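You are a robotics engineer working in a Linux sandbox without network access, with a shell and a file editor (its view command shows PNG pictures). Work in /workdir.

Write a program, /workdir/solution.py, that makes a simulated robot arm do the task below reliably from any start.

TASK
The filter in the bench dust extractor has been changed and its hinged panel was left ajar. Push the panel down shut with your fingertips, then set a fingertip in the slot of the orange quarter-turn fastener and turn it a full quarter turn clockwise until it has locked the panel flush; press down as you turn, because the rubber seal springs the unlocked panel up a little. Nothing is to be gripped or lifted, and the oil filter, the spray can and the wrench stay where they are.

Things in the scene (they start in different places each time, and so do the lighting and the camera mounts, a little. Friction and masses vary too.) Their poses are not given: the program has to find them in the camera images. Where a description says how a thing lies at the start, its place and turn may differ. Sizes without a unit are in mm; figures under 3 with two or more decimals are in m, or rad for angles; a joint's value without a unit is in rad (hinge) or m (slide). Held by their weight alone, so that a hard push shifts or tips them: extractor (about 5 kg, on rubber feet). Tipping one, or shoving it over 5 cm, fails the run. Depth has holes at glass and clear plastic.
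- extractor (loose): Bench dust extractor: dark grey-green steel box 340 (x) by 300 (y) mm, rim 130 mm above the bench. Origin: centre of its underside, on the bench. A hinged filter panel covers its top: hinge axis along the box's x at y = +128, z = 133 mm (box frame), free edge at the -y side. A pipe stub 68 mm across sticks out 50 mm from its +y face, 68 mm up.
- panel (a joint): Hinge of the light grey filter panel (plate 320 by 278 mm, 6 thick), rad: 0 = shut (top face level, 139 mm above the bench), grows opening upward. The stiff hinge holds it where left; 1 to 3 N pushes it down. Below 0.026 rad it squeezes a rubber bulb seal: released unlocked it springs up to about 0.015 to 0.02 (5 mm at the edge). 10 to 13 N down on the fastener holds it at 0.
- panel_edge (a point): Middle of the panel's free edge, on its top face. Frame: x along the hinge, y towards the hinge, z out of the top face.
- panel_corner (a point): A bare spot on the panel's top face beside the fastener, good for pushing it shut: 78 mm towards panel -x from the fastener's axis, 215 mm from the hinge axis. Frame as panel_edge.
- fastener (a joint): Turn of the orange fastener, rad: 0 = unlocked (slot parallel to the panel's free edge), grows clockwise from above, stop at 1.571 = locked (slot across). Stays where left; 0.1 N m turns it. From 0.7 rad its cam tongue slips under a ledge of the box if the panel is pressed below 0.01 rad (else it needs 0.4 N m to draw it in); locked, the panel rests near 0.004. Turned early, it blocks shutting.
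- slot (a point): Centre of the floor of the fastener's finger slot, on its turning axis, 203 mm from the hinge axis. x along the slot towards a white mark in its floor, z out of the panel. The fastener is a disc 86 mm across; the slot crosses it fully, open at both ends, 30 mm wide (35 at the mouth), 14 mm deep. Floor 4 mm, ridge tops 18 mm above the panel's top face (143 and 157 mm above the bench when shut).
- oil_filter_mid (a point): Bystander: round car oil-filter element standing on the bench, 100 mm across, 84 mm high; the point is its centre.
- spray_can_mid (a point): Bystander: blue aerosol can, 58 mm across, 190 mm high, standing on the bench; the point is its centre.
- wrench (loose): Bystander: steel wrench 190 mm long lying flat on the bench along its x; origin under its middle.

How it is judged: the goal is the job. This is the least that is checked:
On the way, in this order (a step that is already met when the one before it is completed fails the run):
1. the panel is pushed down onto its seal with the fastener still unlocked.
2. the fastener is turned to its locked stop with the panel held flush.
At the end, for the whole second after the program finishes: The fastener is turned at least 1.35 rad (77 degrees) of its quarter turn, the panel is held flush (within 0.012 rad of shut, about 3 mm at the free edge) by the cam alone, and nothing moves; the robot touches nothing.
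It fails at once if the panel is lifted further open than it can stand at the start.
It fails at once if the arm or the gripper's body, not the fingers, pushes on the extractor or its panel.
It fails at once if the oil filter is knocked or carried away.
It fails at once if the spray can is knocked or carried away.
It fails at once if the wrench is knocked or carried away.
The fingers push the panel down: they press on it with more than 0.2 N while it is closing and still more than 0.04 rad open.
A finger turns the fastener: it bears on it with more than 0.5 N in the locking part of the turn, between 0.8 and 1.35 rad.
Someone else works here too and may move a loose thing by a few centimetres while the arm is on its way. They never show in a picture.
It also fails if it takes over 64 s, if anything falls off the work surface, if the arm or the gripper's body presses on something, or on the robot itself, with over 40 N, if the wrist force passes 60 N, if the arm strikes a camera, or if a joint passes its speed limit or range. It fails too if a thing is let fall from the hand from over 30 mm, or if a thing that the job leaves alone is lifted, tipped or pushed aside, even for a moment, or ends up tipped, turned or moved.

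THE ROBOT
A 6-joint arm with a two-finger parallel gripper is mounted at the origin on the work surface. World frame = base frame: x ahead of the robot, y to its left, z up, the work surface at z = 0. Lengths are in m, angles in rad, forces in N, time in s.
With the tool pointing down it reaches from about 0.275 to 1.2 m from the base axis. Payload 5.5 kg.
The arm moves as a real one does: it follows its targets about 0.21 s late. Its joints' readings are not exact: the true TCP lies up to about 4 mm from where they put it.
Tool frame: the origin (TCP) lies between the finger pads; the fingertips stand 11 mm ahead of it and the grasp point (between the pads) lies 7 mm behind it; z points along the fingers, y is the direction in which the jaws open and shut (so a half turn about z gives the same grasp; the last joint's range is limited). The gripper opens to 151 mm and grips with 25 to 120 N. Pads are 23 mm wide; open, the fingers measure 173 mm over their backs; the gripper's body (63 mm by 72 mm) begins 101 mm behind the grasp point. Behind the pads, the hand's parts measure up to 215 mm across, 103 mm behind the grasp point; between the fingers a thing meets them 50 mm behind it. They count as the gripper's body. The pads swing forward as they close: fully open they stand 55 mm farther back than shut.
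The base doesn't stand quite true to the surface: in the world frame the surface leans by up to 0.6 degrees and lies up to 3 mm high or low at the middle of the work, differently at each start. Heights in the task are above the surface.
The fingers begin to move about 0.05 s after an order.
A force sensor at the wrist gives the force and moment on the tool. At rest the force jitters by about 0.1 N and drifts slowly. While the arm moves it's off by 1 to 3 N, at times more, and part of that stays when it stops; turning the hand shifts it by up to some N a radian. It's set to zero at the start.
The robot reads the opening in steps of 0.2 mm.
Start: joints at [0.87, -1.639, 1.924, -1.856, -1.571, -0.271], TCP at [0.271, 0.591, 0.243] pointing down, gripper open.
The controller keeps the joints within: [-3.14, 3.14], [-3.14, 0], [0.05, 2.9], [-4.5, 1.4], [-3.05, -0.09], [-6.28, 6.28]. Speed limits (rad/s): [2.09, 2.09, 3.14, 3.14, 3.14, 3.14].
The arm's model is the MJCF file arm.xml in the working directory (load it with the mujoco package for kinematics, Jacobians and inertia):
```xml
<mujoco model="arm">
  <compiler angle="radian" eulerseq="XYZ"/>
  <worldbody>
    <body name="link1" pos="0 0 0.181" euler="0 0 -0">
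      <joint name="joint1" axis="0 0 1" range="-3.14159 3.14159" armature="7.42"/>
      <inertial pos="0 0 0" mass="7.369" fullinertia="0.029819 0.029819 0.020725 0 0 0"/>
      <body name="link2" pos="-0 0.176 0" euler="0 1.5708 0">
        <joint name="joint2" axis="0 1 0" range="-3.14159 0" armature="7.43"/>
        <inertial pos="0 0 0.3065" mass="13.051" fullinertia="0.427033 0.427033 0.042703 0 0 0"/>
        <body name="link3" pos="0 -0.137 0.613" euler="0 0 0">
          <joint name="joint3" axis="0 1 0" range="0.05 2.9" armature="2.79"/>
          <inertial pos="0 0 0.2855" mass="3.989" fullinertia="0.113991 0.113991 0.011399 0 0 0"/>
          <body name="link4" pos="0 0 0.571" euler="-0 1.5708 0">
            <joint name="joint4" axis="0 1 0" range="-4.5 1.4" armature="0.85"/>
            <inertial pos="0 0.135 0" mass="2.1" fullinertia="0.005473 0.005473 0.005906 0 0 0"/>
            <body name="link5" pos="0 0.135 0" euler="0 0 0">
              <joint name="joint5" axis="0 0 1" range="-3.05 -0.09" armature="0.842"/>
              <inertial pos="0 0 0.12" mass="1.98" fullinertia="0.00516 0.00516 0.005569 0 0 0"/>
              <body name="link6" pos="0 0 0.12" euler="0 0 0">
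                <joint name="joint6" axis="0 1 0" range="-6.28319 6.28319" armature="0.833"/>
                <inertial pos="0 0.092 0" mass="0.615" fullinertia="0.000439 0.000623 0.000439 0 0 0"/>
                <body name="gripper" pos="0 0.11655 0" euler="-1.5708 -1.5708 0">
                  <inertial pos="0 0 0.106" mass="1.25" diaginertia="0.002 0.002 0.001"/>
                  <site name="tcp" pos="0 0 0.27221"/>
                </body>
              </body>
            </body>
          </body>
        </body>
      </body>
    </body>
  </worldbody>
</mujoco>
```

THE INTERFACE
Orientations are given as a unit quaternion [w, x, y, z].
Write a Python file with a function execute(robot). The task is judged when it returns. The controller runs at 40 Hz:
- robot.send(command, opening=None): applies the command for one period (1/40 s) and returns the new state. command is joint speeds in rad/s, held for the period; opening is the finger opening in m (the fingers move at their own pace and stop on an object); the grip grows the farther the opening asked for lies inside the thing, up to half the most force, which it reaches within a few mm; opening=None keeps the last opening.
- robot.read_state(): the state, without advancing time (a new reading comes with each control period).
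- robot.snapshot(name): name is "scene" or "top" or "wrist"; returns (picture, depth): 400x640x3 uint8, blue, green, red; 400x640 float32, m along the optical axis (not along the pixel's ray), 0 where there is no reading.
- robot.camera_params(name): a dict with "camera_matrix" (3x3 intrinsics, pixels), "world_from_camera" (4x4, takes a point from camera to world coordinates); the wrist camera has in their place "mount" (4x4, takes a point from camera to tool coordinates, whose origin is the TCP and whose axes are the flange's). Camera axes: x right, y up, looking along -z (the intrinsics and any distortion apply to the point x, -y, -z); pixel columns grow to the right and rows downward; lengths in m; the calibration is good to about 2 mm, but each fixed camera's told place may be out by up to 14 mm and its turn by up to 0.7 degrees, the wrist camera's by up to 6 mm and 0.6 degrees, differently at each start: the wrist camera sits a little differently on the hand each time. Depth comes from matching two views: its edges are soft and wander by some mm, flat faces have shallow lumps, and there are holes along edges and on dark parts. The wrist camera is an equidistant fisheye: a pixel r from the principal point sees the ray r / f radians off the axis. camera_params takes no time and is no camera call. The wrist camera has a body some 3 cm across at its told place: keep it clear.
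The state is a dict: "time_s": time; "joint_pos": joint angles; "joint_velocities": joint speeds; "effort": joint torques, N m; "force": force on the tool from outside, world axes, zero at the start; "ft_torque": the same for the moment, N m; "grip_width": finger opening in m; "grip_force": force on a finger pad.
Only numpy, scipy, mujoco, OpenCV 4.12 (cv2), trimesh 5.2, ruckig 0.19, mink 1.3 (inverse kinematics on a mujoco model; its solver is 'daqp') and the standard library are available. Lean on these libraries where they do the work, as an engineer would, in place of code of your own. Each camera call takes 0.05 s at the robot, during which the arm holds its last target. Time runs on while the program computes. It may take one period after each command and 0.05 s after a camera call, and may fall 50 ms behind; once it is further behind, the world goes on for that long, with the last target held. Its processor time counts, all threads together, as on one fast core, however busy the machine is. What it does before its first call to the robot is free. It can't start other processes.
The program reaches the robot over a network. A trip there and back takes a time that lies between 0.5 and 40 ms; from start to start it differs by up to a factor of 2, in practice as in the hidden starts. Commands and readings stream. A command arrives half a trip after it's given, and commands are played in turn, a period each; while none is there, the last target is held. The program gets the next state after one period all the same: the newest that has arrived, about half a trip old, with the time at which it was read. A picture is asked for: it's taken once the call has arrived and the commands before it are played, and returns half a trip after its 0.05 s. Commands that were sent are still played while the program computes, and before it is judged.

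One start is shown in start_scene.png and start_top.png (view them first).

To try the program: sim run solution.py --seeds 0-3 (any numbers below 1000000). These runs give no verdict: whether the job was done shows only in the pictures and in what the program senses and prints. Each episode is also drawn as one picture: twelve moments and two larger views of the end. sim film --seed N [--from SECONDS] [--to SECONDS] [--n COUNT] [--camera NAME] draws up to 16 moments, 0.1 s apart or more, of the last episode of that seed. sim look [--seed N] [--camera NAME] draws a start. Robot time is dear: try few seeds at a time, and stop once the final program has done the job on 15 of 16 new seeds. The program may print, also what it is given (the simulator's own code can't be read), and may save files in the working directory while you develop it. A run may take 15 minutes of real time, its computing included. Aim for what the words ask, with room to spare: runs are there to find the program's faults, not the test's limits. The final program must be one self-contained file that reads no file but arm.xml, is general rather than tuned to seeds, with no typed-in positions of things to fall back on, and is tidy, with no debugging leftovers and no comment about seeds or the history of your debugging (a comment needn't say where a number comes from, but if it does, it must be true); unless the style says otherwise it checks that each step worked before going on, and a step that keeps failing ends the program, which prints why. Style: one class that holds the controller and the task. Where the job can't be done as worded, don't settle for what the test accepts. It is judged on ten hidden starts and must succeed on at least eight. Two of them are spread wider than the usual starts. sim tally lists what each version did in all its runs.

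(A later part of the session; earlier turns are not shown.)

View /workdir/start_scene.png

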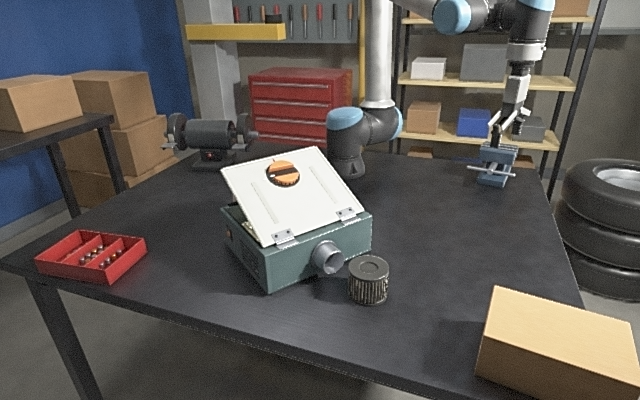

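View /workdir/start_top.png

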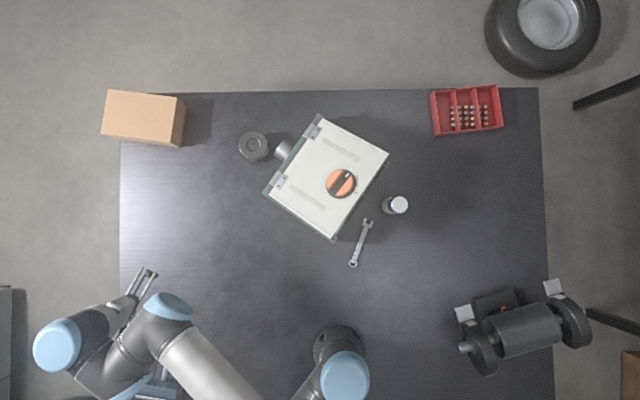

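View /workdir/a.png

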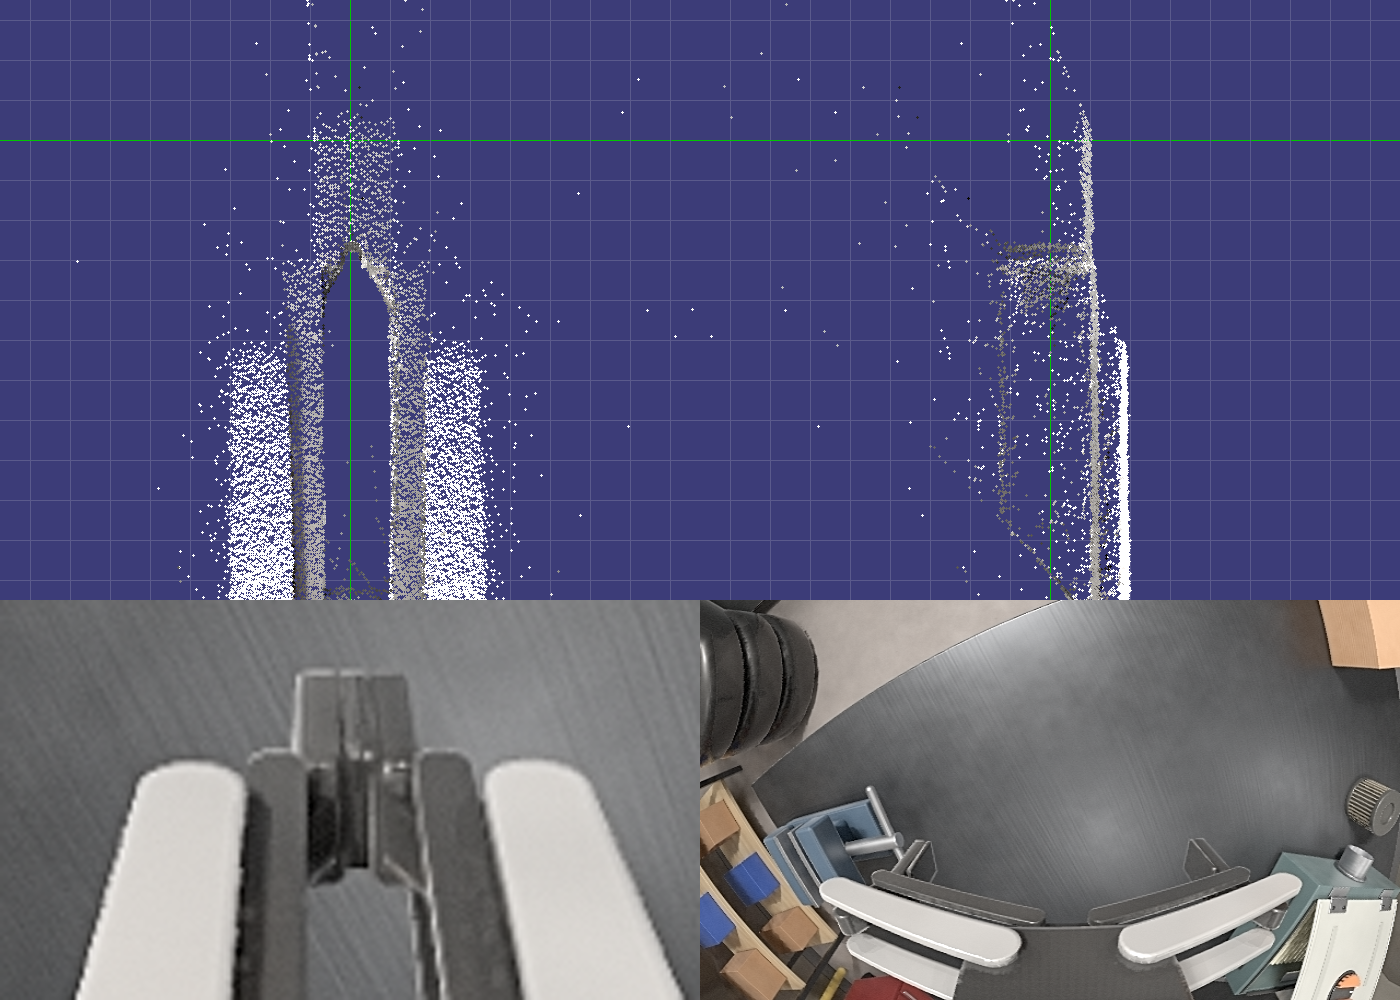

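```bash
cd /workdir; cat > stage1.py <<'E'
import cv2, mink, mujoco, numpy as np, pickle, os
from ruckig import InputParameter, Ruckig, Trajectory
DT=1/40
class C:
    def __init__(s,robot):
        s.robot=robot; s.model=mujoco.MjModel.from_xml_path("arm.xml")
        s.cfg=mink.Configuration(s.model); s.meas=mink.Configuration(s.model)
        s.task=mink.FrameTask("tcp","site",1.0,1.0)
        s.log=[];s.shots=[];s.opening=None
        s.state=robot.read_state(); s.cfg.update(s.state["joint_pos"])
        T=s.tool(); s.pose=np.r_[T[:3,3],np.arctan2(T[1,1],T[0,1])]
    def tool(s):
        s.meas.update(s.state["joint_pos"]); return s.meas.get_transform_frame_to_world("tcp","site").as_matrix()
    def step(s,pose):
        c,n=np.cos(pose[3]),np.sin(pose[3])
        R=np.array([[-n,c,0],[c,n,0],[0,0,-1.]])
        s.task.set_target(mink.SE3.from_rotation_and_translation(mink.SO3.from_matrix(R),pose[:3]))
        q=s.cfg.q
        for _ in range(2): s.cfg.integrate_inplace(mink.solve_ik(s.cfg,[s.task],DT,"daqp",damping=1e-6),DT)
        s.state=s.robot.send((s.cfg.q-q)/DT,s.opening); s.pose=np.array(pose)
        s.log.append((s.state,s.pose.copy(),s.cfg.q,s.tool()))
    def move(s,goal,v=.35,w=1.5,stop=None):
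        i=InputParameter(4);i.current_position=s.pose;i.target_position=goal
        i.max_velocity=[v]*3+[w];i.max_acceleration=[.8]*3+[4];i.max_jerk=[4]*3+[20]
        t=Trajectory(4);Ruckig(4).calculate(i,t)
        for k in range(1,int(t.duration/DT)+2):
            s.step(np.array(t.at_time(min(k*DT,t.duration))[0]))
            if stop and stop(): return True
    def wait(s,t):
        for _ in range(int(t/DT)): s.step(s.pose)
    def look(s,n):
        im,z=s.robot.snapshot(n);p=s.robot.camera_params(n)
        s.shots.append((n,im,z,p,s.tool(),s.state))
        K=p['camera_matrix'];v,u=np.mgrid[:400,:640];x=(u-K[0,2])/K[0,0];y=(v-K[1,2])/K[1,1]
        if n=="wrist":
            r=np.hypot(x,y)+1e-9;k=np.tan(r)/r;x=x*k;y=y*k;T=s.tool()@p['mount']
        else: T=p['world_from_camera']
        return im,z,np.stack([x*z,-y*z,-z],-1)@T[:3,:3].T+T[:3,3]
    def panel(s,n):
        im,z,P=s.look(n);h=cv2.cvtColor(im,cv2.COLOR_BGR2HSV)
        ok=(z>0)&(P[...,2]>.12)&(P[...,2]<.38)&(P[...,0]>.25)&(abs(P[...,1])<.4)
        m=ok&(h[...,1]<50)&(h[...,2]>130)
        _,l,st,_=cv2.connectedComponentsWithStats(np.uint8(m));Q=P[l==1+np.argmax(st[1:,4])]
        for t in(.01,.005,.003,.003):
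            c=Q.mean(0);nn=np.linalg.eigh(np.cov(Q.T))[1][:,0];nn*=np.sign(nn[2]);Q=Q[abs((Q-c)@nn)<t]
        o=ok&(h[...,0]>4)&(h[...,0]<22)&(h[...,1]>90)&(np.linalg.norm(P-c,axis=-1)<.2)
        f=P[o].mean(0);f-=nn*((f-c)@nn)
        print(n,f,np.arccos(nn[2]),np.arctan2(nn[1],nn[0])-np.pi/2)
        return f,np.arccos(nn[2]),np.arctan2(nn[1],nn[0])-np.pi/2
    def run(s):
        f,a,yaw=s.panel("top")
        ey=np.array([-np.sin(yaw),np.cos(yaw),0])
        s.move(np.r_[s.pose[:2],.42,s.pose[3]])
        s.move(np.r_[(f+.04*ey)[:2],.42,yaw]);s.wait(.7)
        f,a,yaw=s.panel("wrist");s.opening=0.
        ex=np.array([np.cos(yaw),np.sin(yaw),0]);ey=np.array([-np.sin(yaw),np.cos(yaw),0]);ez=np.array([0,0,1.])
        pt=lambda r,a:(-ey*np.cos(a)+ez*np.sin(a))*r+.006*(ey*np.sin(a)+ez*np.cos(a))
        H=f-pt(.203,a);print("hinge",H)
        tip=lambda a:np.r_[H+pt(.215,a)-.078*ex+.011*ez+.0115*ey,yaw]
        b=a+.1;s.move(tip(b));s.wait(.7);s.look("wrist");f0=s.state["force"][2]
        v=0
        while b>-.04 and s.state["force"][2]-f0<16:
            v=min(v+.02,np.clip((b-.04)*2,.012,.25));b-=v*DT;s.step(tip(b))
        s.wait(1);s.look("wrist");s.move(s.pose+[0,0,.008,0],v=.004)
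        s.move(s.pose+[0,0,.05,0]);s.opening=.1
        F=H+pt(.203,0)
        for d in(0,-np.pi/2,np.pi/2,0):
            s.move(np.r_[F+[0,0,.045],yaw+d]);s.wait(.8);s.look("wrist")
        s.opening=.05;s.wait(1);s.look("wrist");s.look("wrist")
        s.opening=.15
        s.move(np.r_[(F+.05*ey)[:2],.36,yaw]);s.wait(.7);s.look("wrist");s.look("top");s.look("scene")
def execute(robot):
    c=C(robot)
    try:c.run()
    finally: pickle.dump((c.log,c.shots),open(f"data/s{len(os.listdir('data'))}.pkl","wb"))
E
sim run stage1.py --seeds 2; ls data; python -c "import matplotlib"
python -c "
import cv2,numpy as np,pickle
L,S=pickle.load(open('data/s1.pkl','rb'))
I=[S[i][1] for i in (1,2,4,5,6,8,10,12)]
cv2.imwrite('a.png',np.vstack([np.hstack(I[i:i+2]) for i in range(0,8,2)]))
np.set_printoptions(precision=2,suppress=True,linewidth=200)
for s,p,q,T in L[::6]: print(round(s['time_s'],2),p[:3]*1000,(T[:3,3]-p[:3])*1000,s['force'],s['ft_torque'],round(s['grip_width'],4))
"
```

View /workdir/a.png

```text
seed 2: ran (33.68 s, 0.05 s of it while the program computed)
  peaks (forces smoothed over 0.04 s; joint_speed as a share of its limit): {'wrist_N': 28.98, 'joint_speed': 0.48}
  printed:
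    top [ 0.53493064 -0.00596721  0.24795776] 0.5361961172402595 -0.15976023063952405
    wrist [ 0.5215614  -0.02090663  0.24392057] 0.5373340834054389 -0.16221856127261636
    hinge [0.54923118 0.14816556 0.13486105]
seed 2 drawn, picture: /workdir/pics/film_2_2.png
1 run
p0.pkl
s1.pkl
0.08 [270.85 590.89 243.01] [ 0.01 -0.01 -0.01] [ 0.2  -0.09 -0.2 ] [ 0. -0. -0.] 0.1508
0.23 [270.85 590.89 246.58] [-0.   -0.01 -3.48] [-0.08 -0.04 -0.3 ] [ 0.   -0.    0.01] 0.1508
0.38 [270.85 590.89 264.59] [ -0.09  -0.12 -18.66] [-0.2  -0.24 -1.17] [ 0.01  0.01 -0.01] 0.1508
0.53 [270.85 590.89 300.03] [ -0.11  -0.14 -40.74] [ 0.32 -0.3  -1.19] [ 0.01 -0.   -0.  ] 0.1508
0.68 [270.85 590.89 344.89] [  0.13   0.14 -57.01] [ 0.51  0.18 -0.46] [0.01 0.01 0.  ] 0.1508
0.83 [270.85 590.89 385.77] [  0.48   0.57 -57.97] [-0.03 -0.78  0.26] [ 0.01 -0.01 -0.01] 0.1508
0.98 [270.85 590.89 411.19] [  0.65   0.76 -42.72] [-0.44  0.14  2.12] [0.01 0.01 0.01] 0.1508
1.13 [270.85 590.89 419.56] [  0.51   0.6  -20.89] [ 0.15 -0.92  1.98] [0.   0.01 0.  ] 0.1508
1.28 [270.94 590.81 420.  ] [ 0.19  0.41 -6.2 ] [ 0.16 -0.85  0.83] [-0.    0.01 -0.  ] 0.1508
1.43 [276.18 585.56 420.  ] [-4.99  5.21 -1.5 ] [ 0.33 -0.03 -0.39] [ 0.05  0.06 -0.  ] 0.1508
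1.58 [294.11 564.56 420.  ] [-18.87  21.95  -0.36] [-1.13  1.32  0.11] [ 0.16  0.16 -0.  ] 0.1508
1.73 [316.04 525.72 420.  ] [-27.31  44.87  -0.12] [-0.64  1.12 -0.49] [0.24 0.09 0.  ] 0.1508
1.88 [338.   474.95 420.  ] [-29.27  63.73   0.04] [0.04 1.   0.92] [ 0.2   0.03 -0.01] 0.1508
2.03 [359.96 422.45 420.  ] [-29.23  71.23   0.31] [-0.14  0.89 -0.17] [ 0.07  0.   -0.01] 0.1508
2.18 [381.92 369.95 420.  ] [-29.    73.21   0.44] [ 0.7   2.2  -0.14] [ 0.02 -0.01 -0.01] 0.1508
2.33 [403.88 317.45 420.  ] [-28.89  73.74   0.41] [ 0.49  0.45 -0.59] [ 0.    0.   -0.01] 0.1508
2.48 [425.84 264.95 420.  ] [-28.83  73.99   0.41] [-0.24 -0.17  0.26] [-0.01  0.01 -0.01] 0.1508
2.63 [447.8  212.45 420.  ] [-28.9   74.18   0.23] [-0.07 -0.92  0.26] [-0.01  0.02 -0.01] 0.1508
2.78 [469.76 159.95 420.  ] [-28.96  74.4    0.13] [-0.13  0.73 -1.78] [-0.01  0.01 -0.01] 0.1508
2.93 [491.71 108.28 420.  ] [-29.02  73.8    0.09] [-0.45  1.04 -0.44] [-0.01  0.    0.  ] 0.1508
3.08 [513.67  66.21 420.  ] [-29.16  64.5    0.07] [ 0.33 -0.29 -0.14] [-0.1  -0.01 -0.01] 0.1508
3.23 [533.26  41.61 420.  ] [-27.29  44.46   0.11] [ 0.46 -3.12 -0.36] [-0.21 -0.02 -0.  ] 0.1508
3.38 [540.95  33.86 420.  ] [-15.78  21.29   0.06] [ 0.56 -1.61  0.34] [-0.24 -0.11 -0.  ] 0.1508
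3.53 [541.29  33.52 420.  ] [-4.95  6.41 -0.09] [ 1.6  -0.77  0.03] [-0.17 -0.1   0.  ] 0.1508
3.68 [541.29  33.52 420.  ] [-1.24  1.58 -0.06] [-0.01 -0.96  0.33] [-0.06 -0.03 -0.  ] 0.1508
3.83 [541.29  33.52 420.  ] [-0.3   0.37 -0.02] [-0.21  0.05  0.23] [-0.02 -0.01 -0.  ] 0.1508
3.98 [541.29  33.52 420.  ] [-0.06  0.09  0.  ] [-0.06  0.06  0.32] [-0.02  0.    0.01] 0.1508
4.13 [541.29  33.52 420.  ] [-0.02  0.01  0.  ] [-0.01  0.08  0.3 ] [-0.    0.   -0.01] 0.1508
4.34 [539.99  32.28 418.7 ] [1.3  1.22 1.31] [0.3  0.06 0.3 ] [-0.01  0.   -0.01] 0.1446
4.49 [528.42  27.57 406.42] [11.6   4.86 12.31] [0.55 0.91 1.08] [ 0.03 -0.1   0.01] 0.1243
4.64 [508.59  22.76 376.95] [23.22  6.16 32.71] [ 1.03 -0.27  1.99] [ 0.02 -0.11 -0.  ] 0.0966
4.79 [488.21  17.94 337.97] [27.58  6.38 48.79] [1.1  0.7  0.68] [-0.   -0.03 -0.01] 0.0697
4.94 [467.85  13.13 302.85] [28.68  6.38 49.9 ] [ 0.46 -0.39 -0.25] [-0.01 -0.01 -0.  ] 0.0459
5.09 [451.3    8.31 283.14] [25.01  6.44 34.86] [ 0.29 -0.67 -2.32] [-0.    0.04 -0.  ] 0.0218
5.24 [446.82   5.15 278.66] [12.03  4.98 14.87] [-0.69  0.15 -1.63] [-0.04  0.15  0.  ] 0.0004
5.39 [446.78   5.11 278.62] [3.4  1.6  4.17] [-0.83  0.27 -0.9 ] [-0.04  0.1  -0.01] -0.0
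5.54 [446.78   5.11 278.62] [0.82 0.41 1.01] [-0.65 -0.09 -0.1 ] [-0.02  0.04  0.01] 0.0
5.69 [446.78   5.11 278.62] [0.2  0.1  0.25] [0.06 0.13 0.09] [-0.02  0.01  0.  ] -0.0
5.84 [446.78   5.11 278.62] [0.05 0.02 0.07] [ 0.12 -0.04  0.31] [-0.01  0.01 -0.  ] 0.0
6.05 [446.77   5.05 278.54] [0.02 0.06 0.09] [-0.33 -0.03  0.37] [-0.01  0.01 -0.  ] -0.0
6.2 [446.48   3.29 276.24] [0.3  1.68 2.24] [0.41 0.15 0.25] [ 0.   -0.    0.01] 0.0
6.35 [445.84  -0.64 270.83] [0.76 4.35 6.02] [0.11 0.5  0.36] [ 0.03  0.   -0.01] -0.0
6.5 [445.1   -5.15 264.18] [1.01 5.78 8.47] [-0.21 -0.45 -0.09] [ 0.  0. -0.] 0.0
6.65 [444.41  -9.4  257.36] [1.03 5.95 9.33] [-0.08 -0.34 -0.53] [-0.01  0.01  0.  ] -0.0
6.8 [443.75 -13.4  250.39] [1.03 5.75 9.75] [0.77 1.04 0.89] [0.33 0.09 0.  ] -0.0
6.95 [443.14 -17.13 243.27] [0.95 5.45 9.98] [-0.08  1.06  0.95] [ 0.38  0.12 -0.  ] -0.0
7.1 [442.57 -20.6  236.01] [ 0.88  5.1  10.17] [-0.48  1.19  1.05] [ 0.46  0.14 -0.01] -0.0
7.25 [442.05 -23.8  228.62] [ 0.8   4.74 10.34] [-0.89  1.13  0.85] [ 0.54  0.17 -0.  ] -0.0
7.4 [441.57 -26.73 221.12] [ 0.73  4.37 10.46] [-0.49  1.44  0.75] [ 0.53  0.17 -0.01] -0.0
7.55 [441.14 -29.37 213.52] [ 0.66  3.97 10.65] [-0.25  1.01  1.1 ] [ 0.51  0.16 -0.02] -0.0
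7.7 [440.75 -31.74 205.81] [ 0.61  3.56 10.79] [-0.2   1.38  0.48] [ 0.45  0.17 -0.01] -0.0
7.85 [440.41 -33.81 198.03] [ 0.54  3.15 10.91] [-0.94  0.66  0.72] [ 0.43  0.18 -0.  ] -0.0
8.0 [440.12 -35.6  190.17] [ 0.47  2.74 11.03] [-0.24  0.85  1.3 ] [ 0.4   0.22 -0.  ] -0.0
8.15 [439.88 -37.03 182.57] [ 0.4   2.26 10.81] [-0.28  0.55  1.17] [ 0.39  0.25 -0.01] -0.0
8.3 [439.73 -37.95 176.74] [0.27 1.62 9.03] [-0.6   1.32  0.91] [ 0.35  0.24 -0.02] -0.0
8.45 [439.64 -38.52 172.44] [0.15 1.09 6.93] [0.28 0.44 0.52] [0.37 0.21 0.  ] -0.0
8.6 [439.58 -38.89 169.27] [0.09 0.72 5.18] [-0.14  0.57  0.43] [0.34 0.2  0.01] -0.0
8.75 [439.54 -39.13 166.94] [0.05 0.49 3.83] [-0.2   0.71  0.34] [ 0.34  0.21 -0.01] -0.0
8.9 [439.52 -39.29 165.22] [0.03 0.33 2.84] [-0.01  0.93  0.68] [ 0.31  0.21 -0.01] -0.0
9.05 [439.5  -39.39 163.96] [0.02 0.24 2.09] [-0.24  0.48  0.85] [ 0.29  0.22 -0.  ] -0.0
9.2 [439.49 -39.47 163.03] [0.   0.17 1.54] [-0.47  0.73  0.6 ] [ 0.27  0.23 -0.02] -0.0
9.35 [439.48 -39.52 162.35] [0.   0.14 1.14] [-0.19  0.75  0.85] [ 0.26  0.22 -0.01] -0.0
9.5 [439.47 -39.56 161.85] [-0.    0.1   0.84] [-0.39  0.56  0.76] [ 0.27  0.24 -0.  ] -0.0
9.65 [439.47 -39.59 161.45] [-0.01  0.09  0.64] [-0.58  0.4   1.15] [ 0.25  0.23 -0.01] -0.0
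9.8 [439.46 -39.62 161.07] [-0.    0.08  0.57] [-0.43  0.39  1.12] [ 0.23  0.23 -0.  ] -0.0
9.95 [439.46 -39.64 160.68] [-0.    0.08  0.56] [-0.69  0.72  0.75] [ 0.25  0.24 -0.01] -0.0
10.1 [439.45 -39.67 160.3 ] [-0.01  0.08  0.55] [-0.71  0.63  0.6 ] [ 0.24  0.25 -0.01] -0.0
10.25 [439.45 -39.69 159.91] [-0.    0.07  0.56] [-0.57  0.2   0.63] [ 0.24  0.26 -0.02] -0.0
10.4 [439.44 -39.72 159.52] [-0.    0.06  0.56] [-0.75  0.51  0.71] [ 0.24  0.25 -0.  ] -0.0
10.55 [439.44 -39.74 159.14] [-0.01  0.07  0.55] [-0.59  0.64  0.66] [ 0.24  0.26 -0.  ] -0.0
10.7 [439.44 -39.77 158.75] [-0.01  0.06  0.54] [-0.16  0.76  0.72] [ 0.23  0.27 -0.  ] -0.0
10.85 [439.43 -39.79 158.36] [-0.01  0.06  0.56] [-0.43  0.26  0.82] [ 0.23  0.27 -0.02] -0.0
11.0 [439.43 -39.81 157.98] [-0.01  0.06  0.55] [-0.36  0.37  0.76] [ 0.22  0.26 -0.02] -0.0
11.15 [439.43 -39.83 157.59] [-0.01  0.06  0.56] [-0.4   0.29  0.45] [ 0.22  0.26 -0.01] -0.0
11.3 [439.42 -39.85 157.2 ] [-0.01  0.05  0.56] [-0.6   0.46  1.1 ] [ 0.21  0.27 -0.  ] -0.0
11.45 [439.42 -39.87 156.82] [-0.01  0.06  0.56] [-0.62  0.08  0.85] [ 0.21  0.26 -0.01] -0.0
11.6 [439.42 -39.89 156.43] [-0.01  0.04  0.56] [-0.75  0.31  0.95] [ 0.2   0.26 -0.  ] -0.0
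11.75 [439.41 -39.91 156.04] [-0.    0.05  0.56] [-0.35  0.26  1.01] [ 0.19  0.26 -0.02] -0.0
11.9 [439.41 -39.93 155.66] [-0.02  0.05  0.55] [-0.5   0.21  1.21] [ 0.2   0.26 -0.01] -0.0
12.05 [439.41 -39.94 155.27] [-0.01  0.05  0.56] [-0.21  0.13  1.15] [ 0.18  0.28 -0.01] -0.0
12.2 [439.41 -39.96 154.88] [-0.01  0.04  0.56] [-0.51  0.34  1.04] [ 0.19  0.27 -0.02] -0.0
12.35 [439.4  -39.98 154.5 ] [-0.01  0.03  0.56] [-0.08  0.13  0.96] [ 0.17  0.28 -0.01] -0.0
12.5 [439.4  -39.99 154.11] [-0.01  0.04  0.55] [-0.37 -0.13  0.68] [ 0.17  0.29 -0.  ] -0.0
12.65 [439.4  -40.01 153.72] [-0.01  0.03  0.56] [-0.67  0.17  1.26] [ 0.19  0.33 -0.01] -0.0
12.8 [439.4  -40.02 153.34] [0.01 0.03 0.6 ] [-0.73  0.66  1.87] [ 0.26  0.44 -0.  ] -0.0
12.95 [439.39 -40.03 152.95] [0.02 0.02 0.63] [-1.1   0.32  2.68] [ 0.32  0.57 -0.01] -0.0
13.1 [439.39 -40.04 152.56] [0.02 0.02 0.64] [-1.56  0.89  3.5 ] [ 0.37  0.7  -0.02] -0.0
13.25 [439.39 -40.06 152.17] [0.03 0.01 0.67] [-2.25  1.15  4.35] [ 0.42  0.85 -0.03] -0.0
13.4 [439.39 -40.07 151.79] [0.04 0.   0.71] [-2.32  0.9   4.97] [ 0.49  0.96 -0.02] -0.0
13.55 [439.39 -40.08 151.4 ] [0.05 0.   0.73] [-2.82  1.21  5.14] [ 0.55  1.1  -0.03] 0.0
13.7 [439.38 -40.09 151.01] [ 0.07 -0.01  0.76] [-3.03  1.32  5.84] [ 0.62  1.24 -0.02] 0.0
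13.85 [439.38 -40.1  150.63] [ 0.07 -0.02  0.79] [-3.38  1.36  6.67] [ 0.67  1.4  -0.04] 0.0
14.0 [439.38 -40.1  150.24] [ 0.08 -0.02  0.82] [-3.62  1.6   7.12] [ 0.75  1.55 -0.02] 0.0
14.15 [439.38 -40.11 149.85] [ 0.08 -0.02  0.84] [-3.93  2.09  7.99] [ 0.82  1.72 -0.01] 0.0
14.3 [439.38 -40.12 149.47] [ 0.09 -0.03  0.88] [-4.13  2.37  8.89] [0.87 1.89 0.  ] 0.0
14.45 [439.38 -40.12 149.08] [ 0.09 -0.04  0.9 ] [-4.72  2.42  9.55] [0.94 2.06 0.01] 0.0
14.6 [439.38 -40.13 148.69] [ 0.11 -0.05  0.94] [-5.18  2.63 10.5 ] [1.02 2.25 0.01] 0.0
14.75 [439.38 -40.13 148.3 ] [ 0.11 -0.05  0.97] [-5.37  2.47 11.34] [1.08 2.41 0.01] 0.0
14.9 [439.38 -40.14 147.92] [ 0.12 -0.06  1.  ] [-6.14  2.88 12.26] [1.16 2.59 0.02] 0.0
15.05 [439.38 -40.14 147.53] [ 0.17 -0.1   1.12] [-8.48  3.96 17.12] [1.57 3.55 0.02] 0.0
15.2 [439.38 -40.14 147.53] [ 0.23 -0.14  1.02] [-11.78   5.33  22.78] [2.12 4.79 0.03] 0.0
15.35 [439.38 -40.14 147.53] [ 0.26 -0.16  0.99] [-13.15   5.69  24.23] [2.29 5.2  0.03] 0.0
15.5 [439.38 -40.14 147.53] [ 0.27 -0.16  0.98] [-13.15   5.91  25.22] [2.32 5.31 0.04] 0.0
15.65 [439.38 -40.14 147.53] [ 0.26 -0.16  0.98] [-13.15   5.88  25.12] [2.33 5.34 0.03] 0.0
15.8 [439.38 -40.14 147.53] [ 0.26 -0.17  0.97] [-13.09   5.79  25.3 ] [2.34 5.34 0.04] 0.0
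15.95 [439.38 -40.14 147.53] [ 0.27 -0.17  0.98] [-13.25   5.65  25.15] [2.35 5.34 0.04] 0.0
16.17 [439.38 -40.14 147.61] [ 0.27 -0.17  0.9 ] [-13.18   5.71  25.25] [2.35 5.35 0.03] 0.0
16.32 [439.38 -40.14 148.2 ] [ 0.24 -0.15  0.34] [-12.     5.22  22.51] [2.12 4.83 0.03] 0.0
16.47 [439.38 -40.14 148.8 ] [ 0.17 -0.1  -0.11] [-7.78  3.26 14.24] [1.4  3.15 0.03] 0.0
16.62 [439.38 -40.14 149.4 ] [ 0.08 -0.05 -0.51] [-3.77  1.77  6.35] [0.62 1.41 0.02] 0.0
16.77 [439.38 -40.14 150.  ] [ 0.07 -0.03 -0.6 ] [-2.71  1.37  5.39] [0.56 1.18 0.01] 0.0
16.92 [439.38 -40.14 150.6 ] [ 0.05 -0.01 -0.67] [-1.99  0.96  4.29] [ 0.48  0.9  -0.01] 0.0
17.07 [439.38 -40.14 151.2 ] [ 0.05 -0.01 -0.71] [-1.42  1.35  2.61] [ 0.39  0.6  -0.01] 0.0
17.22 [439.38 -40.14 151.8 ] [ 0.04  0.01 -0.75] [-0.94  0.88  1.79] [ 0.31  0.36 -0.01] 0.0
17.37 [439.38 -40.14 152.4 ] [ 0.03  0.02 -0.79] [-0.37  0.88  0.8 ] [0.23 0.16 0.  ] 0.0
17.52 [439.38 -40.14 153.  ] [ 0.02 -0.01 -0.82] [ 0.14 -0.15 -0.07] [-0.02  0.    0.01] -0.0
17.67 [439.38 -40.14 153.6 ] [-0.    0.   -0.85] [ 0.   -0.25 -0.42] [-0.01  0.02 -0.  ] 0.0
17.82 [439.38 -40.14 154.2 ] [ 0.   -0.   -0.84] [ 0.33 -0.21 -0.26] [-0.    0.    0.01] -0.0
17.97 [439.38 -40.14 154.8 ] [ 0.   -0.01 -0.84] [ 0.22 -0.14 -0.27] [-0.01  0.01 -0.  ] 0.0
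18.12 [439.38 -40.14 155.4 ] [ 0.   -0.01 -0.84] [ 0.32 -0.04  0.02] [-0.02  0.    0.01] -0.0
18.27 [439.38 -40.14 155.81] [ 0.01 -0.01 -0.67] [-0.11  0.22  0.24] [-0.01  0.02 -0.01] 0.0
18.42 [439.38 -40.14 163.03] [-0.06  0.03 -7.2 ] [-0.14 -0.15 -0.32] [-0.02 -0.    0.  ] 0.0
18.57 [439.38 -40.14 181.43] [ -0.16   0.08 -20.26] [ 0.12  0.69 -1.36] [-0.01  0.02  0.01] 0.0
18.72 [439.38 -40.14 199.22] [ -0.    -0.   -24.03] [ 0.36  0.31 -0.49] [-0.    0.01  0.  ] -0.0
18.87 [439.38 -40.14 205.37] [  0.24  -0.13 -13.63] [ 0.67 -0.01  0.38] [-0.01  0.01 -0.01] 0.0
19.02 [439.66 -40.42 205.25] [-0.03  0.14 -3.72] [ 0.04  0.1  -0.01] [-0.01  0.02 -0.01] 0.0015
19.17 [446.96 -42.81 201.49] [-6.97  2.25  2.65] [-0.56  0.16  0.52] [ 0.    0.07 -0.01] 0.025
19.32 [468.76 -45.31 197.17] [-23.26   3.18   5.3 ] [-0.74  0.08  0.44] [0.   0.19 0.01] 0.0489
19.47 [495.16 -47.8  192.84] [-33.29   3.32   6.18] [-0.35  0.12  0.62] [-0.01  0.13 -0.  ] 0.0729
19.62 [512.74 -50.29 188.52] [-27.83   3.25   6.5 ] [-0.27 -0.68  0.07] [-0.01 -0.04  0.01] 0.097
19.77 [516.43 -52.16 185.87] [-12.32   2.68   4.74] [1.29 0.06 0.34] [-0.02 -0.16  0.01] 0.1
19.92 [516.45 -52.17 185.86] [-3.49  0.88  1.41] [ 0.15  0.11 -0.52] [-0.03 -0.09 -0.  ] 0.1
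20.07 [516.45 -52.17 185.86] [-0.88  0.22  0.34] [ 0.23 -0.01  0.02] [-0.02 -0.02 -0.01] 0.1
20.22 [516.45 -52.17 185.86] [-0.21  0.05  0.08] [-0.34 -0.07 -0.11] [-0.01  0.   -0.  ] 0.1
20.37 [516.45 -52.17 185.86] [-0.05  0.    0.02] [-0.45 -0.03 -0.23] [-0.01  0.02  0.  ] 0.1
20.52 [516.45 -52.17 185.86] [-0.01  0.    0.01] [-0.24 -0.28 -0.15] [-0.02  0.01 -0.  ] 0.1
20.73 [516.45 -52.17 185.86] [-0.   -0.    0.01] [-0.4  -0.18 -0.6 ] [-0.01  0.01 -0.  ] 0.1
20.88 [516.45 -52.17 185.86] [ 0.01 -0.01  0.01] [-0.27 -0.06 -0.29] [-0.01  0.01  0.  ] 0.1
21.03 [516.45 -52.17 185.86] [ 0.01 -0.01  0.01] [ 0.13  0.58 -0.01] [-0.01  0.01  0.01] 0.1
21.18 [516.45 -52.17 185.86] [ 0.   -0.01  0.01] [-0.69  0.02  0.23] [-0.02 -0.    0.  ] 0.1
21.33 [516.45 -52.17 185.86] [ 0.01 -0.01  0.01] [-0.45  0.36  0.93] [-0.   -0.   -0.01] 0.1
21.48 [516.45 -52.17 185.86] [ 0.01 -0.01  0.01] [-0.26 -0.28  0.06] [-0.01  0.01 -0.01] 0.1
21.63 [516.45 -52.17 185.86] [0. 0. 0.] [-0.94  0.   -0.01] [-0.01  0.   -0.01] 0.1
21.78 [516.45 -52.17 185.86] [ 0.01 -0.01  0.01] [-0.19 -0.94 -0.13] [-0.01  0.01 -0.01] 0.1
21.93 [516.45 -52.17 185.86] [ 0.   -0.01  0.01] [ 0.01 -1.01  0.1 ] [-0.01  0.01 -0.01] 0.1
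22.08 [516.45 -52.17 185.86] [-0. -0. -0.] [ 0.24 -0.6   0.36] [-0.01  0.01 -0.01] 0.1
22.23 [516.45 -52.17 185.86] [ 0.01 -0.01  0.  ] [-0.32 -0.82  0.05] [-0.01  0.02 -0.01] 0.1
22.38 [516.45 -52.17 185.86] [ 0.01 -0.    0.01] [ 0.32 -0.68  0.54] [-0.01  0.01 -0.01] 0.1
22.53 [516.45 -52.17 185.86] [ 0.   -0.    0.01] [-0.51 -0.83 -0.16] [-0.01  0.   -0.01] 0.1
22.68 [516.45 -52.17 185.86] [ 0.   -0.01  0.01] [-0.7  -0.51  0.1 ] [ 0.  0. -0.] 0.1
22.83 [516.45 -52.17 185.86] [ 0. -0.  0.] [-0.84 -0.53 -0.16] [-0.01  0.01 -0.01] 0.1
22.98 [516.45 -52.17 185.86] [ 0.   -0.01  0.  ] [-0.49 -0.39  0.01] [ 0.01  0.01 -0.01] 0.1
23.19 [516.45 -52.17 185.86] [-0. -0. -0.] [-0.54 -0.68  0.03] [-0.01  0.01 -0.01] 0.1
23.34 [516.45 -52.17 185.86] [ 0.01 -0.01  0.01] [-0.45 -0.65  0.22] [-0.01  0.01 -0.01] 0.1
23.49 [516.45 -52.17 185.86] [-0.   -0.01  0.  ] [-0.59 -0.85  0.39] [-0.   -0.   -0.01] 0.1
23.64 [516.45 -52.17 185.86] [ 0.01 -0.01  0.01] [-0.34 -0.42 -0.03] [-0.02 -0.   -0.02] 0.1
23.79 [516.45 -52.17 185.86] [ 0.01 -0.    0.01] [-0.21 -0.18  1.21] [-0.    0.02 -0.02] 0.1
23.94 [516.45 -52.17 185.86] [ 0.01 -0.    0.01] [-0.68 -1.41 -0.04] [-0.02  0.01 -0.01] 0.1
24.09 [516.45 -52.17 185.86] [0. 0. 0.] [-0.24 -0.06 -0.02] [-0.   -0.   -0.01] 0.1
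24.24 [516.45 -52.17 185.86] [ 0. -0.  0.] [-0.3  -0.44  0.45] [-0.02  0.   -0.01] 0.1
24.39 [516.45 -52.17 185.86] [ 0.   -0.01  0.01] [-0.17 -0.37 -0.01] [-0.01  0.01  0.  ] 0.1
24.54 [516.45 -52.17 185.86] [-0.   -0.01  0.  ] [ 0.21 -0.81  1.27] [-0.01  0.   -0.01] 0.1
24.69 [516.45 -52.17 185.86] [-0. -0.  0.] [-0.33 -0.88 -0.48] [-0.01  0.01 -0.01] 0.1
24.84 [516.45 -52.17 185.86] [ 0.01 -0.    0.01] [-0.29  0.94 -0.  ] [-0.02  0.01  0.01] 0.1
24.99 [516.45 -52.17 185.86] [ 0.   -0.01  0.  ] [ 0.05  1.38 -0.29] [-0.02  0.   -0.  ] 0.1
25.14 [516.45 -52.17 185.86] [ 0.   -0.01  0.01] [ 0.44  1.15 -0.55] [-0.01  0.01  0.  ] 0.1
25.29 [516.45 -52.17 185.86] [ 0.01 -0.01  0.01] [-0.17  0.61 -0.71] [-0.01  0.01  0.01] 0.1
25.44 [516.45 -52.17 185.86] [ 0. -0.  0.] [-0.33  0.1  -0.39] [-0.01  0.    0.  ] 0.1
25.59 [516.45 -52.17 185.86] [ 0.   -0.01  0.01] [-0.64  0.48  0.46] [-0.01  0.    0.02] 0.1
25.74 [516.45 -52.17 185.86] [ 0.01 -0.    0.02] [-0.09  0.45  0.98] [-0.01  0.01  0.01] 0.1
25.89 [516.45 -52.17 185.86] [ 0.   -0.01  0.01] [ 0.02  0.35 -0.06] [-0.01 -0.    0.01] 0.1
26.04 [516.45 -52.17 185.86] [ 0.01 -0.01  0.  ] [-0.29  0.44  0.12] [-0.01  0.   -0.  ] 0.1
26.19 [516.45 -52.17 185.86] [-0.  0.  0.] [-0.04  0.05  0.21] [-0.    0.01  0.  ] 0.1
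26.34 [516.45 -52.17 185.86] [ 0.01 -0.01  0.01] [-0.2  -0.07 -0.16] [-0.02 -0.    0.  ] 0.1
26.49 [516.45 -52.17 185.86] [ 0.   -0.01  0.  ] [-0.58 -0.05 -0.01] [-0.01  0.01  0.01] 0.1
26.64 [516.45 -52.17 185.86] [0. 0. 0.] [0.06 0.06 0.02] [-0.    0.    0.01] 0.1
26.85 [516.45 -52.17 185.86] [ 0.   -0.01  0.  ] [ 0.08 -0.09  0.12] [-0.    0.01  0.  ] 0.1
27.0 [516.45 -52.17 185.86] [ 0.   -0.01  0.01] [-0.7   0.33 -0.4 ] [-0.02  0.01  0.01] 0.1
27.15 [516.45 -52.17 185.86] [ 0.01 -0.    0.01] [-0.1   0.29 -0.35] [-0.01  0.    0.01] 0.1
27.3 [516.45 -52.17 185.86] [0.01 0.   0.01] [-0.06  0.52  0.06] [-0.01  0.    0.01] 0.1
27.45 [516.45 -52.17 185.86] [ 0.01 -0.01  0.01] [-0.95  0.33 -0.65] [-0.   -0.    0.01] 0.1
27.6 [516.45 -52.17 185.86] [ 0. -0.  0.] [-0.62 -0.62 -0.27] [-0.01  0.01  0.01] 0.1
27.75 [516.45 -52.17 185.86] [ 0.01 -0.01  0.01] [-0.24  0.91  0.09] [-0.01  0.01 -0.  ] 0.1
27.9 [516.45 -52.17 185.86] [ 0.   -0.01  0.  ] [0.08 0.39 0.34] [-0.02  0.   -0.01] 0.1
28.05 [516.45 -52.17 185.86] [ 0.   -0.01  0.  ] [-0.57 -1.   -0.5 ] [-0.01  0.01 -0.01] 0.1
28.2 [516.45 -52.17 185.86] [ 0.01 -0.01  0.  ] [-0.18 -0.34  0.38] [-0.01  0.   -0.  ] 0.1
28.35 [516.45 -52.17 185.86] [ 0.   -0.    0.01] [ 0.02 -0.28  0.65] [-0.01  0.   -0.01] 0.1
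28.5 [516.45 -52.17 185.86] [ 0.   -0.01  0.  ] [0.21 0.02 0.16] [-0.01  0.01 -0.02] 0.1
28.65 [516.45 -52.17 185.86] [ 0.   -0.01  0.01] [ 0.44 -0.3   0.01] [-0.01  0.01 -0.01] 0.1
28.8 [516.45 -52.17 185.86] [ 0.   -0.01 -0.  ] [ 0.31 -0.42  0.18] [-0.01  0.02 -0.01] 0.1
28.95 [516.45 -52.17 185.86] [ 0. -0.  0.] [ 0.22 -0.3   0.39] [-0.01 -0.   -0.  ] 0.1
29.1 [516.45 -52.17 185.86] [ 0.01 -0.01  0.01] [ 0.43 -0.16  0.25] [-0.01  0.01 -0.  ] 0.1
29.32 [516.45 -52.17 185.86] [ 0.01 -0.01  0.01] [ 0.32 -0.41 -0.14] [-0.02 -0.01 -0.01] 0.091
29.47 [516.45 -52.17 185.86] [ 0.   -0.01  0.01] [ 0.32 -0.32  0.11] [-0.01 -0.01  0.01] 0.0671
29.62 [516.45 -52.17 185.86] [-0. -0.  0.] [ 0.42 -0.27 -0.02] [-0.    0.01  0.  ] 0.05
29.77 [516.45 -52.17 185.86] [-0. -0.  0.] [ 0.2  -0.18  0.21] [-0.01  0.    0.01] 0.05
29.92 [516.45 -52.17 185.86] [ 0.   -0.01  0.01] [ 0.24 -0.19 -0.02] [-0.01  0.   -0.01] 0.05
30.07 [516.45 -52.17 185.86] [ 0.   -0.01  0.01] [ 0.38 -0.12 -0.04] [-0.01  0.   -0.01] 0.05
30.33 [516.46 -52.16 185.87] [-0.   -0.01 -0.01] [ 0.18 -0.48  0.28] [-0.01  0.01 -0.  ] 0.05
30.48 [517.44 -48.88 189.43] [-0.94 -3.19 -3.48] [-0.04 -0.62  0.33] [-0.04  0.02 -0.01] 0.0669
30.63 [518.57 -40.98 207.44] [ -1.55  -8.63 -18.63] [-0.78 -0.62 -0.66] [-0.05  0.02 -0.01] 0.091
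30.78 [519.71 -32.96 242.82] [ -1.71 -10.58 -40.64] [-0.49 -0.42 -1.12] [-0.02  0.03  0.  ] 0.1149
30.93 [520.84 -24.94 287.29] [ -1.35 -11.25 -56.6 ] [-0.42 -0.79 -0.63] [-0.02  0.01  0.01] 0.1374
31.08 [521.98 -16.92 327.46] [ -0.79 -11.6  -57.16] [-0.23 -0.74 -0.18] [-0.01 -0.   -0.01] 0.15
31.23 [523.11  -8.9  351.98] [ -0.58 -11.68 -41.64] [ 0.53 -1.12  0.82] [-0.02  0.01  0.  ] 0.15
31.38 [524.25  -3.16 359.67] [ -0.8   -9.36 -19.93] [ 0.15 -0.25  1.91] [ 0.01  0.01 -0.  ] 0.15
31.53 [524.52  -2.83 360.  ] [-0.35 -3.35 -5.83] [-0.34  0.23  0.85] [0.04 0.   0.  ] 0.15
31.68 [524.52  -2.83 360.  ] [-0.05 -0.87 -1.41] [ 0.1  -0.09  0.5 ] [0.02 0.   0.01] 0.15
31.83 [524.52  -2.83 360.  ] [ 0.01 -0.22 -0.33] [ 0.12 -0.07 -0.04] [-0.02  0.02 -0.  ] 0.15
31.98 [524.52  -2.83 360.  ] [-0.   -0.05 -0.07] [-0.17  0.33 -0.  ] [-0.01  0.02 -0.01] 0.15
32.13 [524.52  -2.83 360.  ] [ 0.   -0.01 -0.01] [-0.13  0.01 -0.11] [-0.01  0.01 -0.  ] 0.15
Traceback (most recent call last):
  File "<string>", line 1, in <module>
    import matplotlib
ModuleNotFoundError: No module named 'matplotlib'
```

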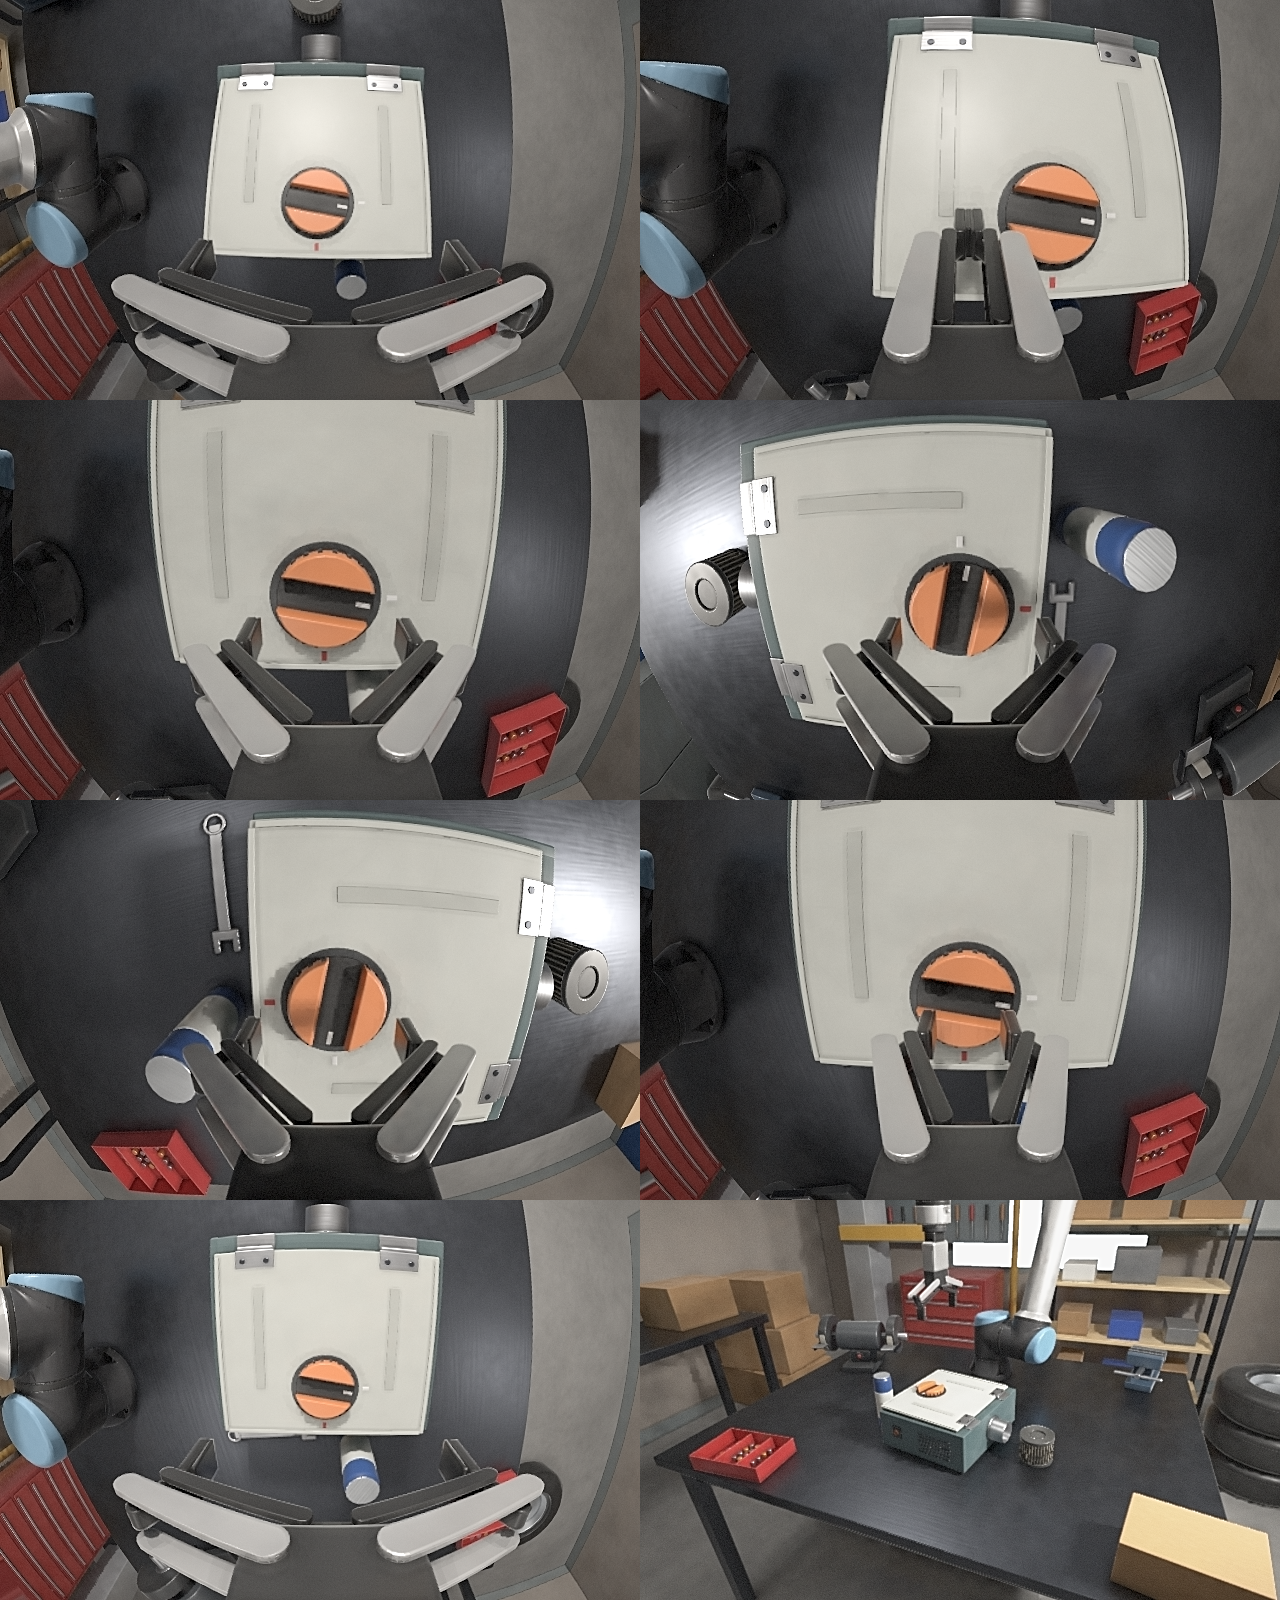

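```bash
cd /workdir; ls . data; cat > an2.py <<'E'
import cv2,numpy as np,pickle
L,S=pickle.load(open('data/s1.pkl','rb'))
np.set_printoptions(precision=4,suppress=True)
out=[]
for i in (4,5,6,7,10):
    n,im,z,p,T,st=S[i];T=T@p['mount'];K=p['camera_matrix']
    v,u=np.mgrid[:400,:640];x=(u-K[0,2])/K[0,0];y=(v-K[1,2])/K[1,1];r=np.hypot(x,y)+1e-9;k=np.tan(r)/r
    P=np.stack([x*k*z,-y*k*z,-z],-1)@T[:3,:3].T+T[:3,3]
    for z0,rad in((0,.4),(.142,.2)):
        Q=P[(z>0)&(abs(P[...,2]-z0)<.012)&(np.linalg.norm(P[...,:2]-[.516,-.052],axis=-1)<rad)]
        for t in(.005,.003,.002,.002):
            c=Q.mean(0);nn=np.linalg.eigh(np.cov(Q.T))[1][:,0];nn*=np.sign(nn[2]);Q=Q[abs((Q-c)@nn)<t]
        h=c[2]-(np.array([.516,-.052])-c[:2])@nn[:2]/nn[2]
        print(i,nn,round(h,4),((Q-c)@nn).std().round(4),len(Q))
    g=np.arange(-150,150)*.0004;X,Y=np.meshgrid(g,-g)
    W=np.stack([X+.516,Y-.052,h+.018-X*nn[0]-Y*nn[1]],-1);C=(W-T[:3,3])@T[:3,:3]*[1,-1,-1]
    rr=np.hypot(C[...,0],C[...,1]);s=np.arctan2(rr,C[...,2])/rr
    R=cv2.remap(im,np.float32(C[...,0]*s*K[0,0]+K[0,2]),np.float32(C[...,1]*s*K[0,0]+K[1,2]),cv2.INTER_LINEAR)
    o=(R[...,2].astype(float)-R[...,0]);out.append(np.vstack([R,cv2.cvtColor(np.uint8(np.clip(o*1.7,0,255)),cv2.COLOR_GRAY2BGR)]))
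cv2.imwrite('a.png',np.hstack(out))
E
python an2.py
```

View /workdir/a.png

```text
.:
a.png
an.py
arm.xml
b.png
data
pics
probe.py
stage1.py
start_scene.png
start_top.png

data:
p0.pkl
s1.pkl
4 [-0.0072 -0.0026  1.    ] -0.0017 0.0008 36121
4 [-0.0045  0.0129  0.9999] 0.1406 0.0008 69072
5 [-0.0016  0.001   1.    ] -0.0017 0.0008 38014
5 [0.0003 0.0166 0.9999] 0.1405 0.0008 54435
6 [-0.0038 -0.0081  1.    ] -0.0017 0.0008 39409
6 [-0.0004  0.0072  1.    ] 0.1406 0.0008 53525
7 [-0.0073 -0.0027  1.    ] -0.0017 0.0008 36108
7 [-0.0044  0.0131  0.9999] 0.1406 0.0008 69071
10 [-0.0076 -0.0026  1.    ] -0.0014 0.0009 42298
10 [-0.005   0.0127  0.9999] 0.1409 0.0009 30110
```

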